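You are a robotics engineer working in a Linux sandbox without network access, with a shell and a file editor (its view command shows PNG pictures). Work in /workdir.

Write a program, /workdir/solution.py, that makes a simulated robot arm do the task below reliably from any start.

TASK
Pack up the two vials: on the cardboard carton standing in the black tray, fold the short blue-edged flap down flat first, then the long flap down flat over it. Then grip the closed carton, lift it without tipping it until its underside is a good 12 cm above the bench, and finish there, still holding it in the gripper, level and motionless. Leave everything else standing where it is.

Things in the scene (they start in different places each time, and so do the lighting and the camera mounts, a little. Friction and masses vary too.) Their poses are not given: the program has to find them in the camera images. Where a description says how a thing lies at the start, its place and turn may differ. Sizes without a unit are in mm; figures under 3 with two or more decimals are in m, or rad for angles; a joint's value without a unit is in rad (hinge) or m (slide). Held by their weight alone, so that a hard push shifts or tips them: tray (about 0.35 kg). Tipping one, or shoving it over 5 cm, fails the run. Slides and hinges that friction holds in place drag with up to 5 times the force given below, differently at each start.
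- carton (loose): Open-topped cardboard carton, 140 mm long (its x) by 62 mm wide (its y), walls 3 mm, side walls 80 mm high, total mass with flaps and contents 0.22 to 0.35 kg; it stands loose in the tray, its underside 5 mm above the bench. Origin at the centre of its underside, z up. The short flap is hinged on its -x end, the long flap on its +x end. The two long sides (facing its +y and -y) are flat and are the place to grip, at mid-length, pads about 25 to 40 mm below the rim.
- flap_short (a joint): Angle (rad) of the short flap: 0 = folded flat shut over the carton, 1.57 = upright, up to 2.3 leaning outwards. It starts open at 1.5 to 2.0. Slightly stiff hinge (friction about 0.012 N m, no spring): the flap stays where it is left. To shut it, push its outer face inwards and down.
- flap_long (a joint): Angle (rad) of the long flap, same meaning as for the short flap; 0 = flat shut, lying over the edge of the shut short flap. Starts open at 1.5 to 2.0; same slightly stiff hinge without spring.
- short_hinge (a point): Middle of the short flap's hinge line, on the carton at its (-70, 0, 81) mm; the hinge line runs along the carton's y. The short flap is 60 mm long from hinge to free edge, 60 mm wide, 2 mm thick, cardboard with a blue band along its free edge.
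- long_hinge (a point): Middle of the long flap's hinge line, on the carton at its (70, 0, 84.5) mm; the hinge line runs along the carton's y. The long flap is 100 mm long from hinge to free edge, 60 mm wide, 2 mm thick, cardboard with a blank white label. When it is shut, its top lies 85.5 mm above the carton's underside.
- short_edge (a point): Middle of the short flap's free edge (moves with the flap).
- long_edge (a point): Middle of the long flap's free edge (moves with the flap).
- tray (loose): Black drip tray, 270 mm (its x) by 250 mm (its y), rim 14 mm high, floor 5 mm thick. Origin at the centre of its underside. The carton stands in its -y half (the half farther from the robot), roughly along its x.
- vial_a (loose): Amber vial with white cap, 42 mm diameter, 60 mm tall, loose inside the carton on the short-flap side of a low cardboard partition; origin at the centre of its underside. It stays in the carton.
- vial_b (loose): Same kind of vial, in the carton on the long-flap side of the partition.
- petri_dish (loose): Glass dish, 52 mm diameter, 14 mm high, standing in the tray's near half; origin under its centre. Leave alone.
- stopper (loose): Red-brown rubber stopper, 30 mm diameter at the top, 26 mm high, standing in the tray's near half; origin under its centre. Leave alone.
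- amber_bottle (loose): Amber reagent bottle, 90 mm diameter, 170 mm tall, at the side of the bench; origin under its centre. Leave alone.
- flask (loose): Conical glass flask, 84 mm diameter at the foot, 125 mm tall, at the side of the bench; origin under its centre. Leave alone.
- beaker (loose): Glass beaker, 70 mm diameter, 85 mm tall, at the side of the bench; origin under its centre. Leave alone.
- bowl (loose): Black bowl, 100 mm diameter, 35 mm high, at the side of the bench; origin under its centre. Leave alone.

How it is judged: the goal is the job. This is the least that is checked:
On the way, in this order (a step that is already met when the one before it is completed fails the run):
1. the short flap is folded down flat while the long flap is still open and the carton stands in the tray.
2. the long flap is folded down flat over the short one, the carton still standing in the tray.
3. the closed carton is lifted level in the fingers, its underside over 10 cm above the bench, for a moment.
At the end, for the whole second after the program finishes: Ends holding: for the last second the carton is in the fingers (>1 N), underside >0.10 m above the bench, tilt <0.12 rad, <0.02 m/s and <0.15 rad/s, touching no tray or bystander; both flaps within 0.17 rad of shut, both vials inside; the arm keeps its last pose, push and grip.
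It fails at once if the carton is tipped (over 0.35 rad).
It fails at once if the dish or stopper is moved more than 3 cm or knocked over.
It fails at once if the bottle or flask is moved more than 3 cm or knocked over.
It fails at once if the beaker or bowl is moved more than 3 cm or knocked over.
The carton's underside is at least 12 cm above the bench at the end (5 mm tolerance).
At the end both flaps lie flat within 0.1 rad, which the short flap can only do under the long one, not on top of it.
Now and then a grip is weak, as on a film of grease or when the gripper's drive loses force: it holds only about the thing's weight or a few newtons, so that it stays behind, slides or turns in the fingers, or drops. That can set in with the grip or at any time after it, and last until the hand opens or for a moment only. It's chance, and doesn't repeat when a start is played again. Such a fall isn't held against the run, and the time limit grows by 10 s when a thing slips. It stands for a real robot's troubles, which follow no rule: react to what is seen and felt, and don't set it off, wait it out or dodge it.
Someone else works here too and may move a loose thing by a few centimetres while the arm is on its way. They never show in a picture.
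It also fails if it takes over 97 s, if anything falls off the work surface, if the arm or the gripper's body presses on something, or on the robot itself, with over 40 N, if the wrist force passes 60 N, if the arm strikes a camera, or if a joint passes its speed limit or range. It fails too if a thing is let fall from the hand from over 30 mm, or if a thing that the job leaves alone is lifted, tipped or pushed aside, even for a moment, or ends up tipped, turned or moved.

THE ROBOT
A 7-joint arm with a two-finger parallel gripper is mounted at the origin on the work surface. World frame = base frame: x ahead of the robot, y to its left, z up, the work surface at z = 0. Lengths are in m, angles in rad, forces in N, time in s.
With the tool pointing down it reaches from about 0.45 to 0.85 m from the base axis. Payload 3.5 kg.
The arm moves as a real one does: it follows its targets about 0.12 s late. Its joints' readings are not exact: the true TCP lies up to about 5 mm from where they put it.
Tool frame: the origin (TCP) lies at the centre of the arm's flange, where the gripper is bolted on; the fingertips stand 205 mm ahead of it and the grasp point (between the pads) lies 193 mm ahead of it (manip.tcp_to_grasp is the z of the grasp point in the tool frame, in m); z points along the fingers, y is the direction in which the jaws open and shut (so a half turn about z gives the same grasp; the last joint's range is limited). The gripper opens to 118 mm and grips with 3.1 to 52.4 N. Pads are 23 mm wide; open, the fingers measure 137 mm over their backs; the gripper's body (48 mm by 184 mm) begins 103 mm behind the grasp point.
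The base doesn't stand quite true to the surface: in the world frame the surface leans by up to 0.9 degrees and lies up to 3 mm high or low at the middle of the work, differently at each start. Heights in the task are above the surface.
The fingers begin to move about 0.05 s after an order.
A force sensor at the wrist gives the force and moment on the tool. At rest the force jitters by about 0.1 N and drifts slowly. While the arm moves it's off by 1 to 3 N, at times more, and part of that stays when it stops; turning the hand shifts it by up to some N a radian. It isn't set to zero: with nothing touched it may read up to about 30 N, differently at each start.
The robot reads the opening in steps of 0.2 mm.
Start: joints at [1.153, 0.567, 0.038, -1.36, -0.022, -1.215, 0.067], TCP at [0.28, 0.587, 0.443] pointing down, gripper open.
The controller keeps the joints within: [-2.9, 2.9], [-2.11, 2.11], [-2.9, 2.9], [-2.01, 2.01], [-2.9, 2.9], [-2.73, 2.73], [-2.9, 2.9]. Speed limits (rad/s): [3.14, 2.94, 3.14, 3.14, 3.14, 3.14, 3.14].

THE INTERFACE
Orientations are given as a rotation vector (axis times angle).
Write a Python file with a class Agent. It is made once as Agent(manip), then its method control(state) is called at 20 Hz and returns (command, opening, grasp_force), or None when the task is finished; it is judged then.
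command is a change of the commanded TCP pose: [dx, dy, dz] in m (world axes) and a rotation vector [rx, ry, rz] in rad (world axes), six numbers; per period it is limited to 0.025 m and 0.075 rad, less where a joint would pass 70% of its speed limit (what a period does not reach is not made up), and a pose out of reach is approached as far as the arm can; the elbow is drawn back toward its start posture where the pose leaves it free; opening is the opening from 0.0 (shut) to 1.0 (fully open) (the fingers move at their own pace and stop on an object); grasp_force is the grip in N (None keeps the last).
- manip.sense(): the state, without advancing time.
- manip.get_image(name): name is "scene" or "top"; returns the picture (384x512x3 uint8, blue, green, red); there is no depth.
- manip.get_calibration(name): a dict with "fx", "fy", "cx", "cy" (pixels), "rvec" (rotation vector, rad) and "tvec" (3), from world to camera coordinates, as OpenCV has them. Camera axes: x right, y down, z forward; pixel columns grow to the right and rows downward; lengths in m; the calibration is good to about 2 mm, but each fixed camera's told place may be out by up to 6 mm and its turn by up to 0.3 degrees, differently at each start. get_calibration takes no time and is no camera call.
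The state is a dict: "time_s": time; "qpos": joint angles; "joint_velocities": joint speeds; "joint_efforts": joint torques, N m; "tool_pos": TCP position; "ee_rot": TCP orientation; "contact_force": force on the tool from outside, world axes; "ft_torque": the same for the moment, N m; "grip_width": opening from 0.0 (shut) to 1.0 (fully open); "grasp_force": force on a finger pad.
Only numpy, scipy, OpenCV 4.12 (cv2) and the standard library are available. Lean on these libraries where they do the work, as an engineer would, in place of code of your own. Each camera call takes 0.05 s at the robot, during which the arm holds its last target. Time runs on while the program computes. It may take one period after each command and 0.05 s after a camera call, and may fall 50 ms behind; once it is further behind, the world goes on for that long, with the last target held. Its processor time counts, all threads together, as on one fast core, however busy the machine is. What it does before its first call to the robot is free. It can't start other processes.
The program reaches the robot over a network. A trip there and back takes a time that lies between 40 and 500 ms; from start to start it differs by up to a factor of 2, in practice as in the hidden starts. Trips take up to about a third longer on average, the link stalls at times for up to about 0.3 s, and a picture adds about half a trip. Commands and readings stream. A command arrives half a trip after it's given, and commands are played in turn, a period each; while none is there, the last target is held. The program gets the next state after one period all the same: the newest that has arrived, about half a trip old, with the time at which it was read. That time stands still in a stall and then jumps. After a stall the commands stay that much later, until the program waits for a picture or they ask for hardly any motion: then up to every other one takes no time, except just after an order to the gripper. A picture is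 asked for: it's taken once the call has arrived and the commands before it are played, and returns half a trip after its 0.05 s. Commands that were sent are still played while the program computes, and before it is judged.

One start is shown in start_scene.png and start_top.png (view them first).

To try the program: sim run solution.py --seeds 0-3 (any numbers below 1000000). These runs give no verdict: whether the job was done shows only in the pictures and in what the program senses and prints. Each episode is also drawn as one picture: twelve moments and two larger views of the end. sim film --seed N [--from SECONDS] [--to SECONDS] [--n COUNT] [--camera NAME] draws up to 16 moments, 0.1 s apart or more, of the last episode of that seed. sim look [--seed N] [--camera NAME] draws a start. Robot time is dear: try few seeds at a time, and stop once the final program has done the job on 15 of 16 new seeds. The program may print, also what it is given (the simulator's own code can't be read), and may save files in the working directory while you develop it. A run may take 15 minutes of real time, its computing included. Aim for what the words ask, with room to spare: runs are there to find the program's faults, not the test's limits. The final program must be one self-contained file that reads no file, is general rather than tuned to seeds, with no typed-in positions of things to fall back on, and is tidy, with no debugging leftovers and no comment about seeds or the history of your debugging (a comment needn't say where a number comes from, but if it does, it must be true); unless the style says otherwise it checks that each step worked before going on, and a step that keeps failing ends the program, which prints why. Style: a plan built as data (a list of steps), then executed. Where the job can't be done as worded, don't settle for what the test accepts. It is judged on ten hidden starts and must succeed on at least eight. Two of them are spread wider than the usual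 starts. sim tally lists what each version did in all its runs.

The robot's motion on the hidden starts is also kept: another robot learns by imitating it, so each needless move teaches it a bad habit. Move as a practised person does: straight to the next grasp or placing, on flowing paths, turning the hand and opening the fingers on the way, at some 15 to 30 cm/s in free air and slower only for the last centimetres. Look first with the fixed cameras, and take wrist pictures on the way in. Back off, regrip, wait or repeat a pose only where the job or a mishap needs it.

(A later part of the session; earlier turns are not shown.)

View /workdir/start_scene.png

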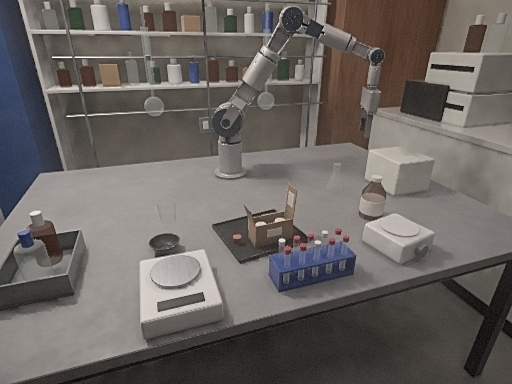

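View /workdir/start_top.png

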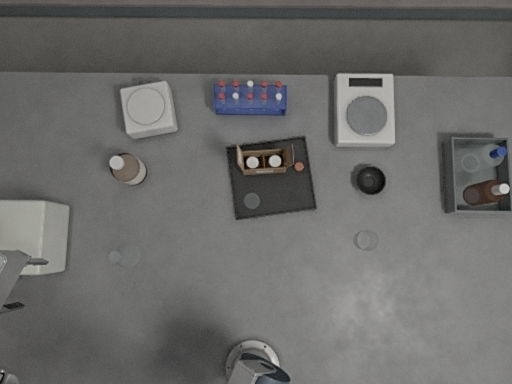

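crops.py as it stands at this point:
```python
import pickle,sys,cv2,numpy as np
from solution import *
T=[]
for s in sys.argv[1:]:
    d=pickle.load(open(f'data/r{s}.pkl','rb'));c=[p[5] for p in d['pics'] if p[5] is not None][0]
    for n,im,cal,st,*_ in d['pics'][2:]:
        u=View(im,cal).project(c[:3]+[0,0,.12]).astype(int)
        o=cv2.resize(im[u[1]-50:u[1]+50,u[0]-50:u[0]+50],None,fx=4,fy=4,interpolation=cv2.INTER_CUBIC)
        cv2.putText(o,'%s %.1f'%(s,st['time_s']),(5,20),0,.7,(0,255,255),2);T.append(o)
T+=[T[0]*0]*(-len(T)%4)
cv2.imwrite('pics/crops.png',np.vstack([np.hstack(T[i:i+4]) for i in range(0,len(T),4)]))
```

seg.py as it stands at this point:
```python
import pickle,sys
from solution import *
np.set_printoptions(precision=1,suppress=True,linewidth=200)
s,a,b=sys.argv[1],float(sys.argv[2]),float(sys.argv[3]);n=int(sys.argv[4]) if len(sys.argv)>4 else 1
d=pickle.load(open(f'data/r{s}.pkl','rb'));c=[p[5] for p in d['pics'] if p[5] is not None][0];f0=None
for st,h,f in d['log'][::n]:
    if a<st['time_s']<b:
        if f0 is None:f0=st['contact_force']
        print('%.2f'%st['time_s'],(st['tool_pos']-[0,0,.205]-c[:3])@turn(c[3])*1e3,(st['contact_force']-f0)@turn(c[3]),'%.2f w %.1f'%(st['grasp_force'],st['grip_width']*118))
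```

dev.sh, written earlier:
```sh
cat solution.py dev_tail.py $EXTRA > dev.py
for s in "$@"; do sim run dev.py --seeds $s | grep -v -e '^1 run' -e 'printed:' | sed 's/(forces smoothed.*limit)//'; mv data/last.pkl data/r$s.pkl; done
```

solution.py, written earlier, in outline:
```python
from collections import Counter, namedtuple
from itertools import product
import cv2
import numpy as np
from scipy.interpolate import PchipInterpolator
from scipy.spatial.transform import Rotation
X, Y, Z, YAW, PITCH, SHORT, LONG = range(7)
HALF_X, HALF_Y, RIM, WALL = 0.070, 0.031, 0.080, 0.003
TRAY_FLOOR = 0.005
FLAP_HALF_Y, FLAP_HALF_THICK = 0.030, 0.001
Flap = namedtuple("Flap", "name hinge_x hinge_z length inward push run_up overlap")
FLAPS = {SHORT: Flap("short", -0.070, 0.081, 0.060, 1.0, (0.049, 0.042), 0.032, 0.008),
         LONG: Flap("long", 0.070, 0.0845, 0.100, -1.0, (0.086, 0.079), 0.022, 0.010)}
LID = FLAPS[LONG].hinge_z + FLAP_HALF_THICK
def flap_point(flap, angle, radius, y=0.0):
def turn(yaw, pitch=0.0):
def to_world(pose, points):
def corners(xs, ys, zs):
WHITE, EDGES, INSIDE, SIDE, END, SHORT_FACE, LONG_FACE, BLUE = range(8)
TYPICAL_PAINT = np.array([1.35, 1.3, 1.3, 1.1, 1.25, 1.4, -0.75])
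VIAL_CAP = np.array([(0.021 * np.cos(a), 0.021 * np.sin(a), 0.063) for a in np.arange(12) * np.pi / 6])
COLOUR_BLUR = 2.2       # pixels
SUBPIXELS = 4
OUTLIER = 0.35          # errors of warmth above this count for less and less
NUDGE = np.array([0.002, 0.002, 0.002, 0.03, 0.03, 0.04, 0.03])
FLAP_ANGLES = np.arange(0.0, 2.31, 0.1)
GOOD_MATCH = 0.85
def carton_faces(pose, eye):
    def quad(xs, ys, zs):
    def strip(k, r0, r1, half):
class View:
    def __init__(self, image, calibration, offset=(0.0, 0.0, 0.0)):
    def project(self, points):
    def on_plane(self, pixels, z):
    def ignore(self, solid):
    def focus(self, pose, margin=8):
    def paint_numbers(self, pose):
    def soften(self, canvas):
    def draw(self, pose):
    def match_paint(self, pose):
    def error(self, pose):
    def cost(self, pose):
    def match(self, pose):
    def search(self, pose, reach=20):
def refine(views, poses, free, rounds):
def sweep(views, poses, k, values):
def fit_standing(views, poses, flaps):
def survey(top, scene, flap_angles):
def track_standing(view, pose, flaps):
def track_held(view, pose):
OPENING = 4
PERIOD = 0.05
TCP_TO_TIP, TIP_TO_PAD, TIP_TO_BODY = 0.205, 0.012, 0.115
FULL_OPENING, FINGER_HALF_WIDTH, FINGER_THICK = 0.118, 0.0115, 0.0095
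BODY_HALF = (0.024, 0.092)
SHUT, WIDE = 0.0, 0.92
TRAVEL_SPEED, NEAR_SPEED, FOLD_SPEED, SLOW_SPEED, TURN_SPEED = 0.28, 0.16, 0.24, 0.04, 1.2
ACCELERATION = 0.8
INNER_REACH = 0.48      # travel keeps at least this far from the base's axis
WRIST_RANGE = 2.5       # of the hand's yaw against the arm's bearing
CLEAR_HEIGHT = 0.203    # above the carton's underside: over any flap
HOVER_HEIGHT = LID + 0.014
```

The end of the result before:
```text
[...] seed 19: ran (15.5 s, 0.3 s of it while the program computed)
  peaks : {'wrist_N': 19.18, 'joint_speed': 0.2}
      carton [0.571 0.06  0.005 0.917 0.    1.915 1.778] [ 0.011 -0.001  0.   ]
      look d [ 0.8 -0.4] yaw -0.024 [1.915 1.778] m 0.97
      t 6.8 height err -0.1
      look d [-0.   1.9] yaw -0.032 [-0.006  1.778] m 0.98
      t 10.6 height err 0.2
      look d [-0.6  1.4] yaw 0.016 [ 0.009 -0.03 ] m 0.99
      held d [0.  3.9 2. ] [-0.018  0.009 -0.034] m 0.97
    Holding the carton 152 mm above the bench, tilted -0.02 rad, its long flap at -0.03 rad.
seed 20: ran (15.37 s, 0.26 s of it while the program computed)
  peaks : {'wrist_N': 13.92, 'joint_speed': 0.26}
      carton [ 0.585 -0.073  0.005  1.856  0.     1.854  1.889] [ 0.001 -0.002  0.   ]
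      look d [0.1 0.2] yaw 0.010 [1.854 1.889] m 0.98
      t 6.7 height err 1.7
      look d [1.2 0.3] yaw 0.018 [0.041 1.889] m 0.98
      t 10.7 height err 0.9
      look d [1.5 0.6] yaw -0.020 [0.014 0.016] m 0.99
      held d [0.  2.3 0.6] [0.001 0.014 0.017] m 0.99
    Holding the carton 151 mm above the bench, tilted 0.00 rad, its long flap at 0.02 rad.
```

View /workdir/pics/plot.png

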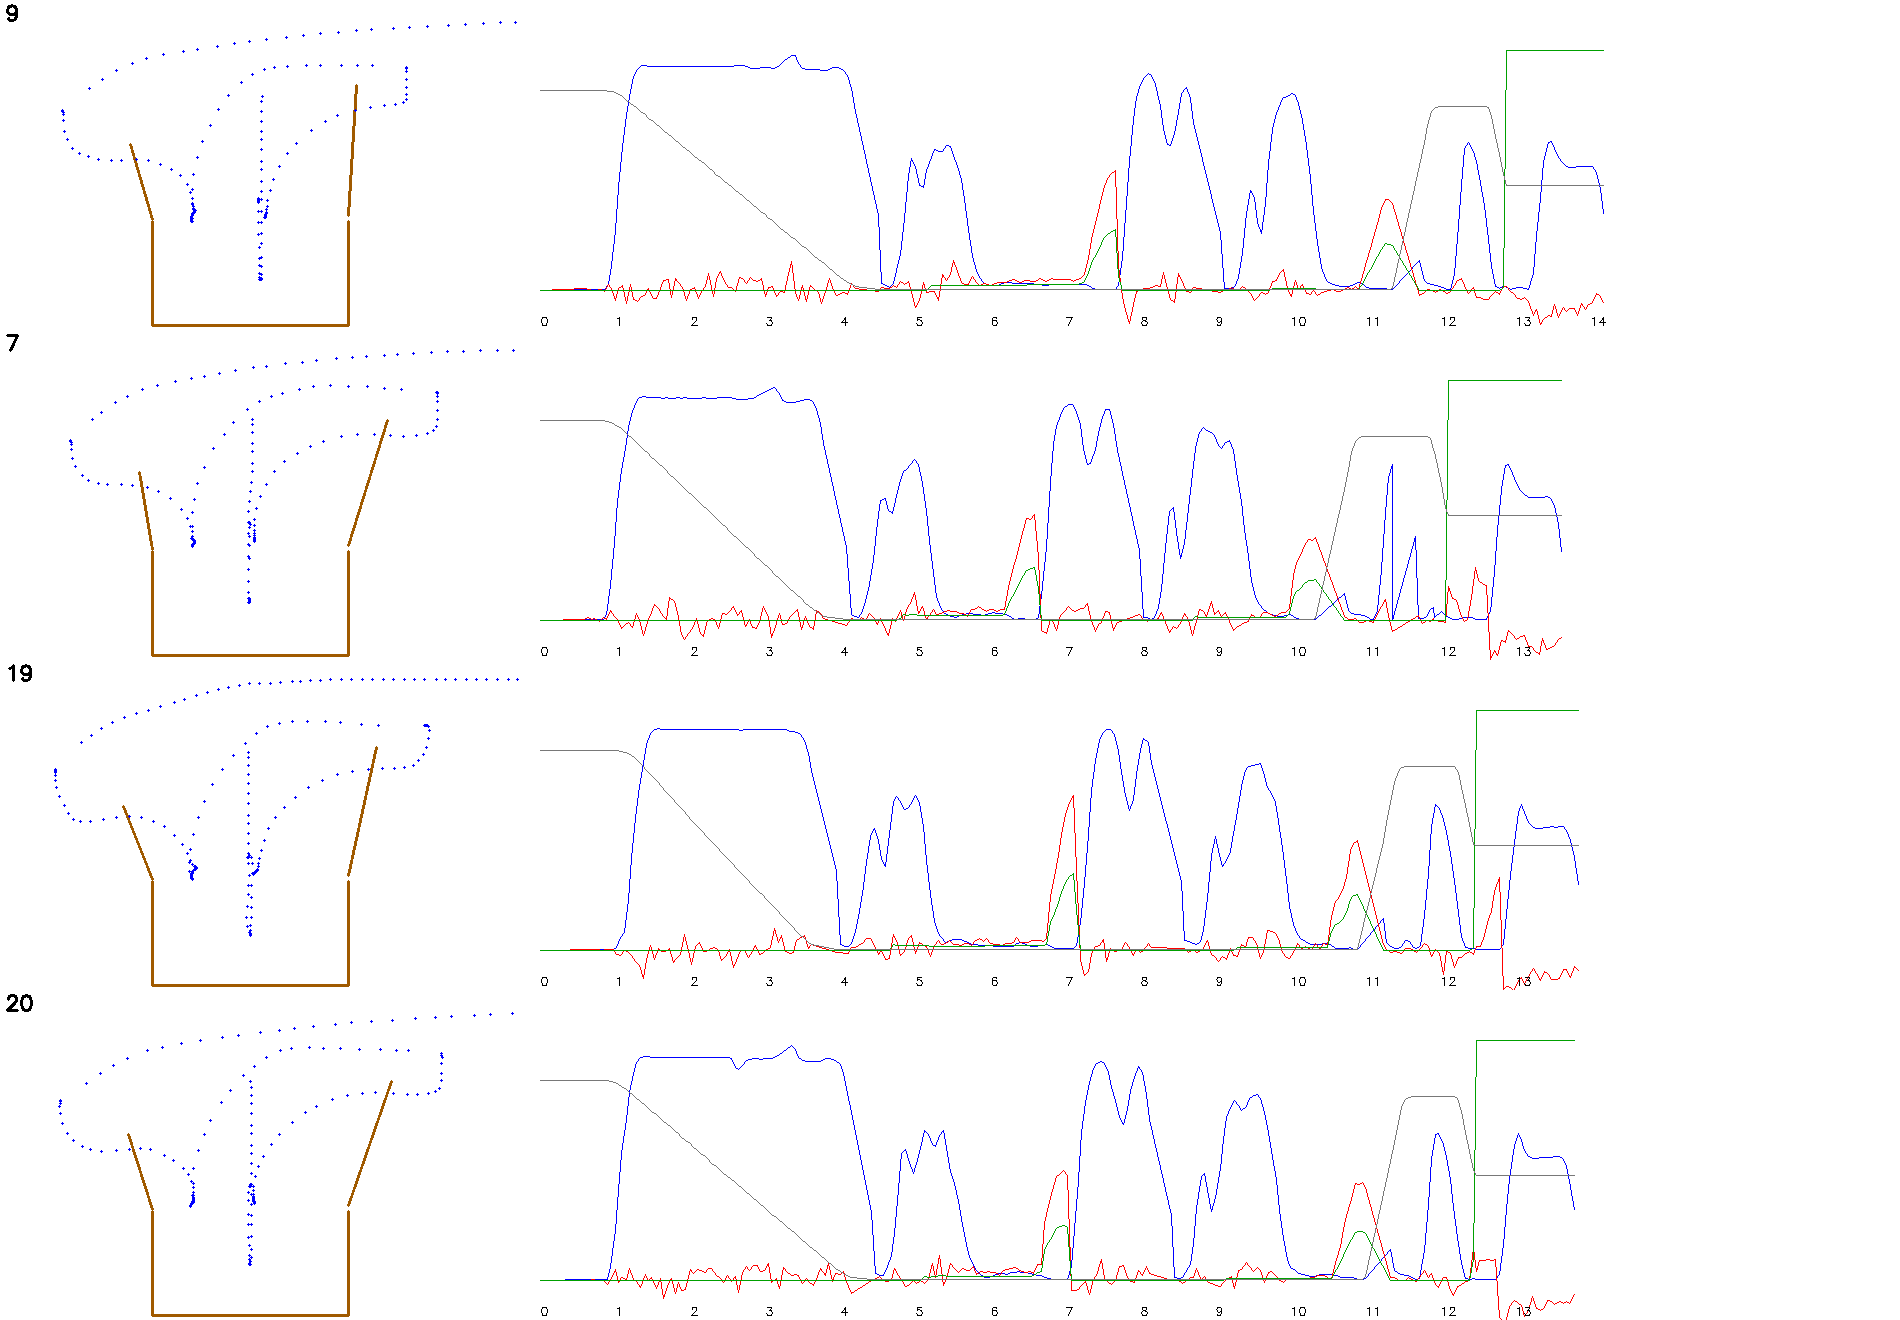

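```bash
cd /workdir; cat > fault_base.py <<'E'
_B=Agent
class Agent(_B):
    n=0;done=False;shifted=False
    def control(s,st):
        r=super().control(st)
        if r is None:return r
        c,o,f=r
        if 'shift' in MODE and s.carton is not None and not s.shifted:
            s.shifted=True;s.carton[:2]+=SHIFT[:2];s.carton[3]+=SHIFT[2]
        up=0 if s.grasp is None else s.hand[2]-s.grasp[2]
        if s.n and s.grasp is None:s.done=True
        if not s.done and (up>AT or s.n):
            s.n+=1
            if 'weak' in MODE: f=3.1
            if 'drop' in MODE and s.n<=N: o=O
        return c,o,f
E
t(){ echo "$2" > fault.py; cat fault_base.py >> fault.py; echo "=== $2"; EXTRA=fault.py bash dev.sh $1; }
t 21 "MODE='shift weak';SHIFT=(.03,-.025,.25);AT=.06"
t 22 "MODE='shift drop';SHIFT=(-.025,.035,-.2);AT=.13;N=5;O=.6"
t 23 "MODE='drop';AT=.09;N=1;O=.535"
t 24 "MODE='drop';AT=.001;N=7;O=.54"
```

```text
=== MODE='shift weak';SHIFT=(.03,-.025,.25);AT=.06
seed 21: ran (17.28 s, 0.11 s of it while the program computed)
  peaks : {'wrist_N': 15.14, 'joint_speed': 0.21}
      carton [ 0.632 -0.102  0.005  1.077  0.     1.825  1.81 ] [0.011 0.001 0.   ]
      look d [-29.9  25.1] yaw -0.250 [1.825 1.81 ] m 0.97
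      t 7.6 height err 0.4
      look d [-0.4 -0.9] yaw 0.012 [0.039 1.81 ] m 0.98
      t 11.5 height err -0.4
      look d [-1.  -0.5] yaw 0.019 [ 0.007 -0.01 ] m 0.99
    13.9 s, lift the carton: the grip is down to 3 N
      held d [0.  0.2 8.2] [-0.015  0.007  0.015] m 0.98
      look d [ 1.3 -0.4] yaw -0.027 [1.094 0.007] m 0.98
    15.9 s, lift the carton: the long flap is down while the short one stands open
    Giving up.
seed 21 drawn, picture: /workdir/pics/film_44_21.png
=== MODE='shift drop';SHIFT=(-.025,.035,-.2);AT=.13;N=5;O=.6
seed 22: ran (25.59 s, 0.86 s of it while the program computed)
  peaks : {'wrist_N': 13.93, 'joint_speed': 0.28}
      carton [0.609 0.012 0.005 2.267 0.    1.958 1.967] [ 0.003 -0.003  0.   ]
      look d [ 25.3 -35. ] yaw 0.203 [1.958 1.967] m 0.98
      t 9.2 height err -3.1
      look d [0. 0.] yaw 0.001 [-0.019  1.967] m 0.99
      t 13.4 height err -3.1
      look d [-0.7 -1.8] yaw 0.005 [0.085 0.005] m 0.99
    16.5 s, lift the carton: the grip is down to 2 N
      look d [54.6 36.7] yaw -0.067 [0.09  0.118] m 0.80
    21.2 s, lift the carton: no upright carton is seen
      look d [57.5 35.7] yaw -0.086 [0.245 0.075] m 0.79
    22.6 s, lift the carton: no upright carton is seen
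      look d [55.9 36.6] yaw -0.094 [0.232 0.069] m 0.78
    24.0 s, lift the carton: no upright carton is seen
    Giving up.
seed 22 drawn, picture: /workdir/pics/film_45_22.png
=== MODE='drop';AT=.09;N=1;O=.535
seed 23: ran (18.49 s, 0.24 s of it while the program computed)
  peaks : {'wrist_N': 19.84, 'joint_speed': 0.2}
      carton [0.579 0.056 0.005 1.002 0.    1.96  1.782] [ 0.007 -0.007  0.   ]
      look d [-0.1 -0. ] yaw 0.006 [1.96  1.782] m 0.99
      t 6.2 height err 2.0
      look d [-0.7 -0.1] yaw 0.005 [0.015 1.782] m 0.99
      t 10.1 height err 1.7
      look d [ 0.9 -3.7] yaw 0.006 [-0.002 -0.02 ] m 0.99
    12.7 s, lift the carton: the grip is down to 0 N
      held d [ 0.  -2.4 -5.9] [-0.013 -0.002 -0.005] m 0.99
      look d [-3.3 -1.5] yaw 0.027 [-0.002 -0.006] m 0.99
      held d [ 0.  -1.6  1.9] [-0.003 -0.002 -0.014] m 1.00
    Holding the carton 152 mm above the bench, tilted -0.00 rad, its long flap at -0.01 rad.
seed 23 drawn, picture: /workdir/pics/film_46_23.png
=== MODE='drop';AT=.001;N=7;O=.54
seed 24: ran (19.17 s, 0.17 s of it while the program computed)
  peaks : {'wrist_N': 17.14, 'joint_speed': 0.2}
      carton [ 0.641 -0.104  0.005  1.153  0.     1.997  1.675] [-0.006  0.004  0.   ]
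      look d [-0.1  0. ] yaw 0.007 [1.997 1.675] m 0.98
      t 7.6 height err -0.4
      look d [-0.6 -0. ] yaw 0.014 [0.    1.675] m 0.98
      t 11.4 height err 0.1
      look d [ 0.  -1.1] yaw -0.001 [-0.03  -0.022] m 0.99
    13.6 s, lift the carton: the grip is down to 2 N
      held d [  0.    1.6 -25.2] [-0.033 -0.03  -0.057] m 0.98
      look d [-1.1 -0.5] yaw 0.035 [-0.08  -0.007] m 0.98
      held d [0.  0.5 3. ] [-0.018 -0.08  -0.018] m 0.99
    Holding the carton 153 mm above the bench, tilted -0.02 rad, its long flap at -0.02 rad.
seed 24 drawn, picture: /workdir/pics/film_47_24.png
```

```bash
cd /workdir; python3 crops.py 21 22; sim film --seed 22 --from 16.0 --to 17.5 --n 12
```

View /workdir/pics/crops.png

View /workdir/pics/film_45_22.png

```text
picture: /workdir/pics/part_1_22.png
```

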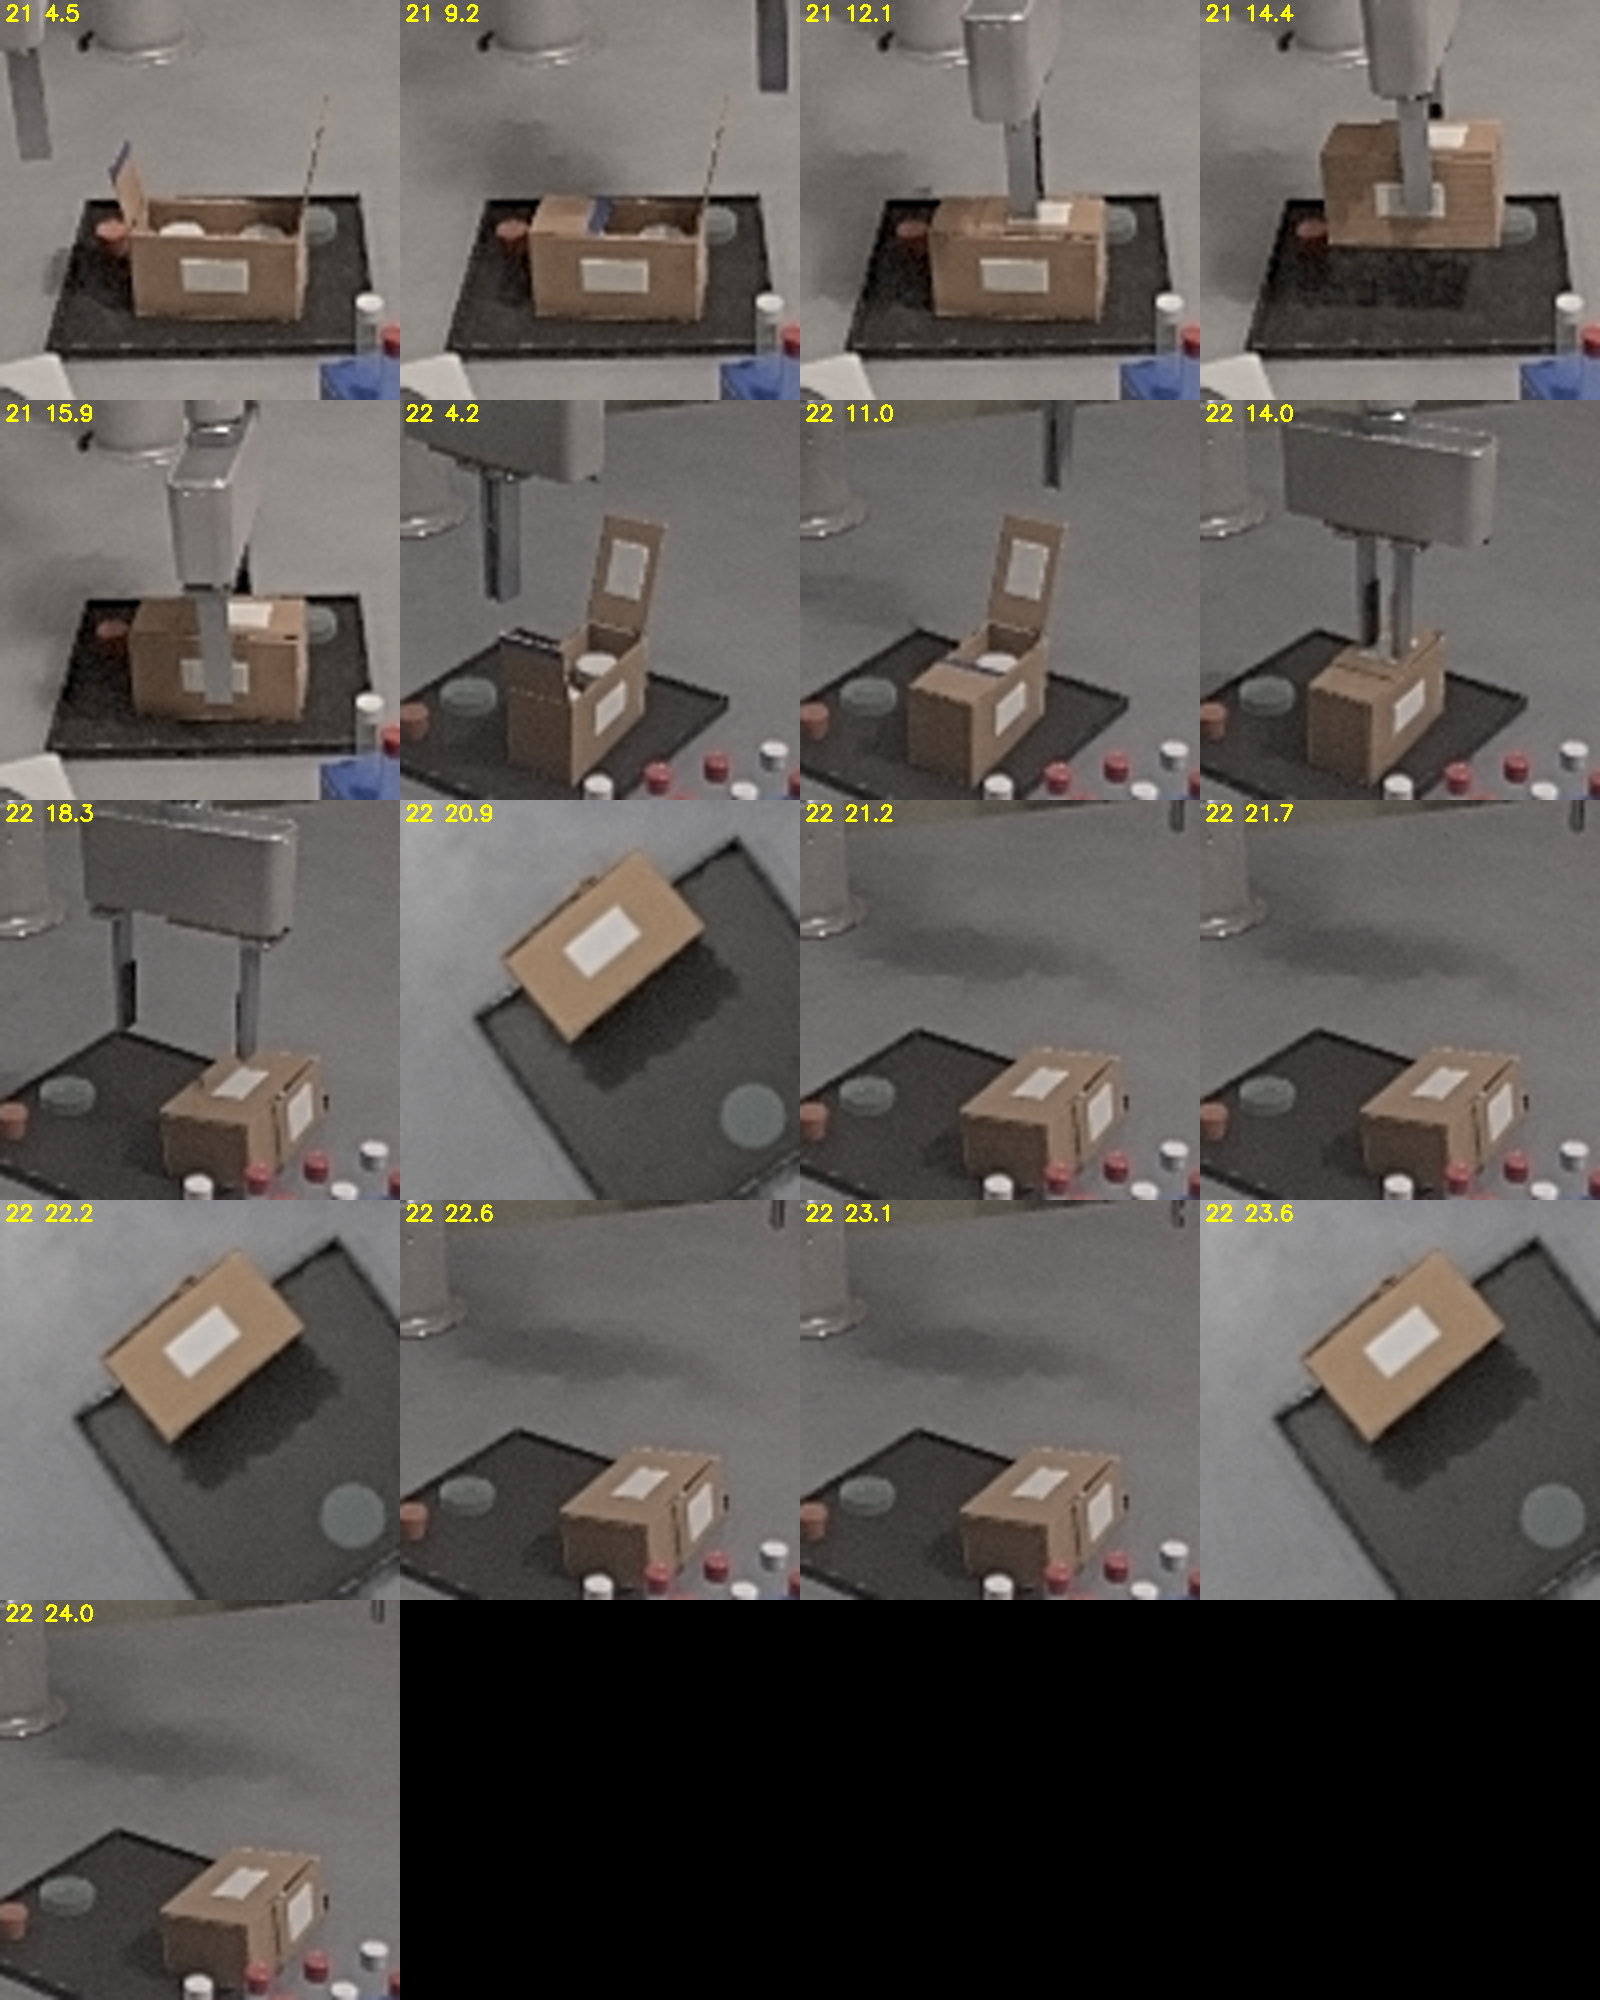

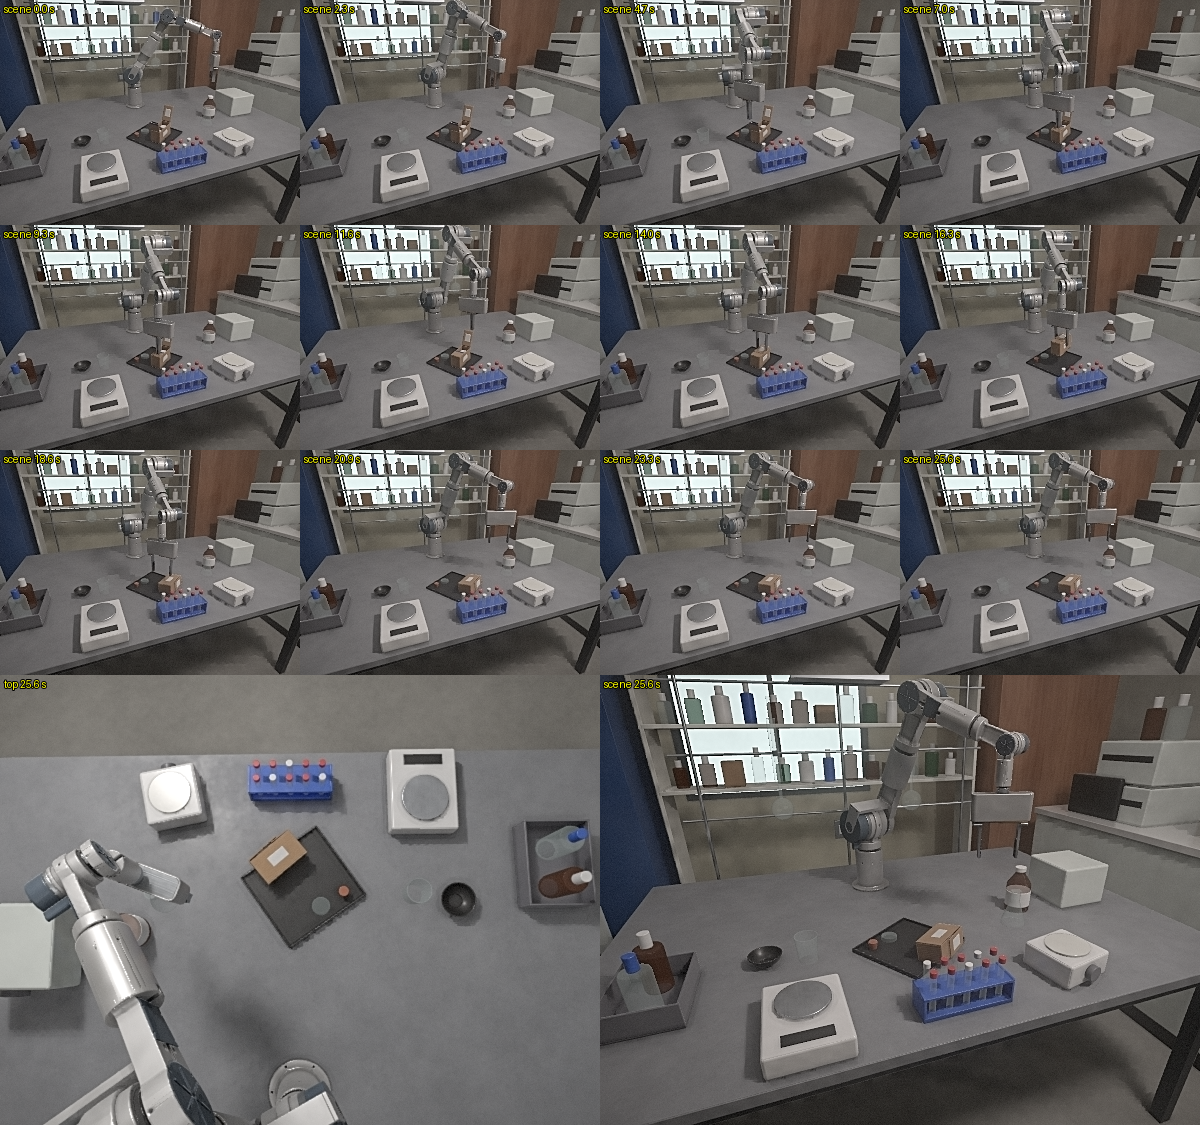

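View /workdir/pics/part_1_22.png

```bash
cd /workdir; python3 seg.py 22 15.9 18 2; cat > chk2.py <<'E'
import pickle,sys,glob
from solution import *
def view(p):
    n,im,cal,st,hand,c,off,he=p
    class M:
        get_image=lambda s,n:im
        get_calibration=lambda s,n:cal
        sense=lambda s:st
    a=Agent(M());a.hand=hand;a.height_error=he;return a.view('scene',off),c
for f in sorted(glob.glob('data/r*.pkl')):
    d=pickle.load(open(f,'rb'));o=[]
    for i,k in((2,SHORT),(3,SHORT),(3,LONG),(4,LONG)):
        v,c=view(d['pics'][i]);c=c.copy()
        if i==2:c[:4]=d['pics'][3][5][:4]
        c[k]=0;p=track_standing(v,c,());c0=v.cost(p);b=sweep([v],[p],k,FLAP_ANGLES[3:])[0];o.append('%5.0f (%.1f)'%(c0-v.cost(b),b[k]))
    print(f,'short open',o[0],'shut',o[1],' long open',o[2],'shut',o[3])
E
python3 chk2.py
```

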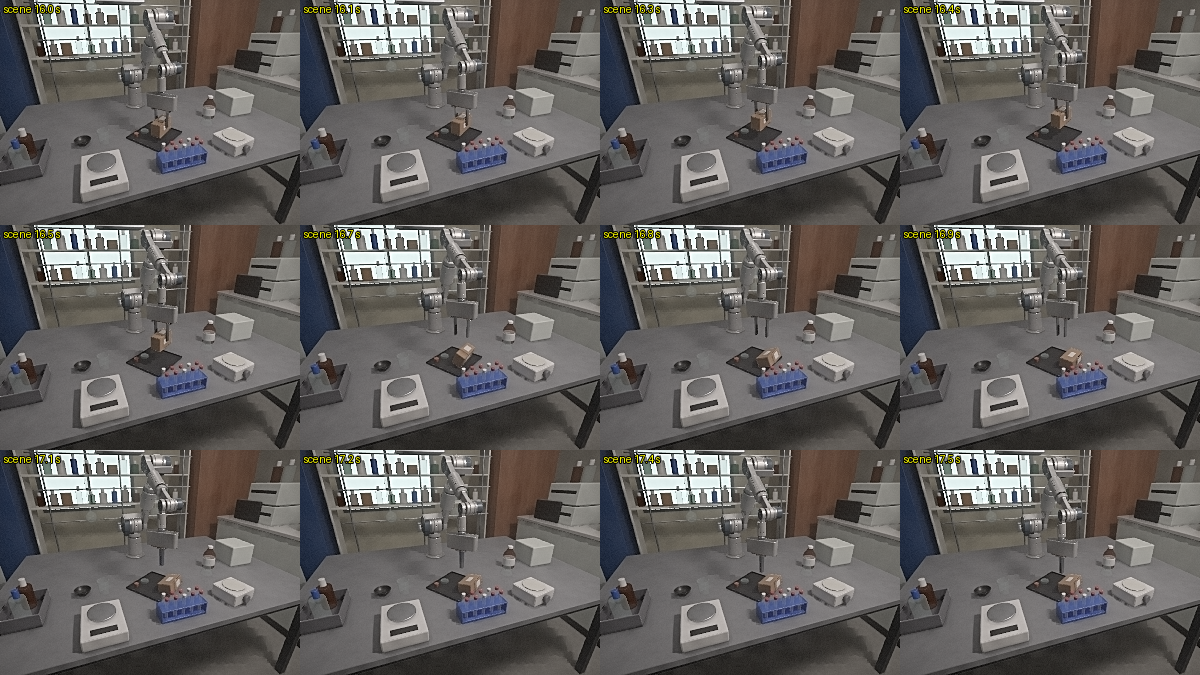

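```text
15.98 [-43.1  -4.1  70.1] [0. 0. 0.] 29.96 w 61.9
16.08 [-43.2  -4.5  86.7] [0.6 0.8 2.5] 29.96 w 61.9
16.18 [-43.1  -4.4 102.1] [0.6 2.3 0.3] 29.96 w 61.9
16.29 [-43.1  -4.4 118.6] [-1.2  1.3  0.6] 29.96 w 61.9
16.38 [-43.   -4.4 132.7] [-1.1 -0.2  0.2] 29.96 w 61.9
16.48 [-42.9  -4.3 148.1] [0.1 1.7 2. ] 1.54 w 62.1
16.58 [-42.9  -4.4 163.5] [ 1.3 -0.6  4.6] 0.00 w 69.6
16.68 [-43.2  -4.5 175.1] [ 1.3 -0.1  4.2] 0.00 w 70.7
16.78 [-43.5  -4.6 179.2] [0.2 0.1 4.6] 0.00 w 64.4
16.88 [-43.6  -4.6 179. ] [0.5 1.2 4.3] 0.00 w 43.8
16.98 [-43.9  -6.5 171.2] [-0.8  1.2  4.4] 0.00 w 20.9
17.08 [-43.5  -6.2 153.9] [-0.8  0.1  4.5] 0.00 w 3.3
17.18 [-43.5  -6.2 137.2] [-0.2  0.9  4.5] 0.00 w 0.4
17.28 [-43.6  -6.3 121.9] [-0.1  0.7  3.6] 0.00 w 0.4
17.38 [-43.5  -6.2 108.1] [ 0.7 -0.5  2.6] 0.00 w 0.4
17.48 [-43.4  -5.8  99.6] [-0.   0.9  1.7] 0.00 w 0.8
17.58 [-43.4  -5.8  97.6] [0.  0.4 3.3] 0.00 w 16.5
17.68 [-43.4  -5.8  97.5] [-0.1  0.3  3.4] 0.00 w 38.8
17.78 [-43.4  -5.7  97.4] [-0.1  0.2  3.7] 0.00 w 62.1
17.88 [-43.3  -5.7  97.3] [0.  0.5 4. ] 0.00 w 85.1
data/r1.pkl short open   121 (1.9) shut  -137 (0.3)  long open   595 (1.8) shut   -67 (0.4)
data/r10.pkl short open    98 (1.9) shut  -157 (0.3)  long open   302 (1.7) shut  -125 (0.3)
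data/r11.pkl short open    46 (1.9) shut   -73 (0.3)  long open   499 (1.7) shut   -73 (0.3)
data/r12.pkl short open    28 (1.6) shut   -87 (0.3)  long open   307 (1.6) shut   -50 (0.3)
data/r13.pkl short open    71 (1.8) shut  -109 (0.3)  long open   443 (1.8) shut  -100 (0.3)
data/r14.pkl short open    31 (2.1) shut   -25 (2.2)  long open   219 (1.4) shut  -112 (0.3)
data/r18.pkl short open    61 (2.0) shut  -141 (0.3)  long open   312 (1.6) shut   -86 (0.3)
data/r19.pkl short open   148 (1.9) shut   -62 (0.3)  long open   131 (2.2) shut   -37 (2.0)
data/r2.pkl short open    82 (2.0) shut  -124 (0.3)  long open   454 (1.8) shut   -98 (0.3)
data/r20.pkl short open   141 (1.8) shut  -139 (0.3)  long open   774 (1.8) shut   -77 (0.3)
data/r21.pkl short open   191 (1.7) shut   -73 (0.3)  long open    96 (1.8) shut   -82 (0.3)
data/r22.pkl short open    51 (2.0) shut   -99 (0.3)  long open   808 (1.9) shut  -133 (0.3)
data/r23.pkl short open   139 (1.8) shut   -49 (0.3)  long open   105 (1.8) shut   -63 (0.3)
data/r24.pkl short open   271 (2.0) shut  -133 (0.3)  long open   180 (1.6) shut  -128 (0.3)
data/r3.pkl short open   102 (2.0) shut  -112 (0.3)  long open   434 (1.6) shut   -37 (0.6)
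data/r4.pkl short open    62 (1.8) shut  -103 (0.3)  long open   371 (1.7) shut   -75 (0.3)
data/r5.pkl short open   169 (1.7) shut  -154 (0.3)  long open   493 (1.6) shut  -113 (0.3)
data/r6.pkl short open   155 (2.0) shut  -132 (0.3)  long open   770 (1.7) shut   -76 (0.3)
data/r7.pkl short open   143 (1.8) shut  -152 (2.1)  long open   482 (1.8) shut   -35 (0.3)
data/r8.pkl short open   131 (1.7) shut   -73 (0.3)  long open   712 (1.5) shut    -2 (2.3)
data/r9.pkl short open    97 (1.8) shut  -118 (0.3)  long open   362 (1.6) shut   -85 (0.3)
```

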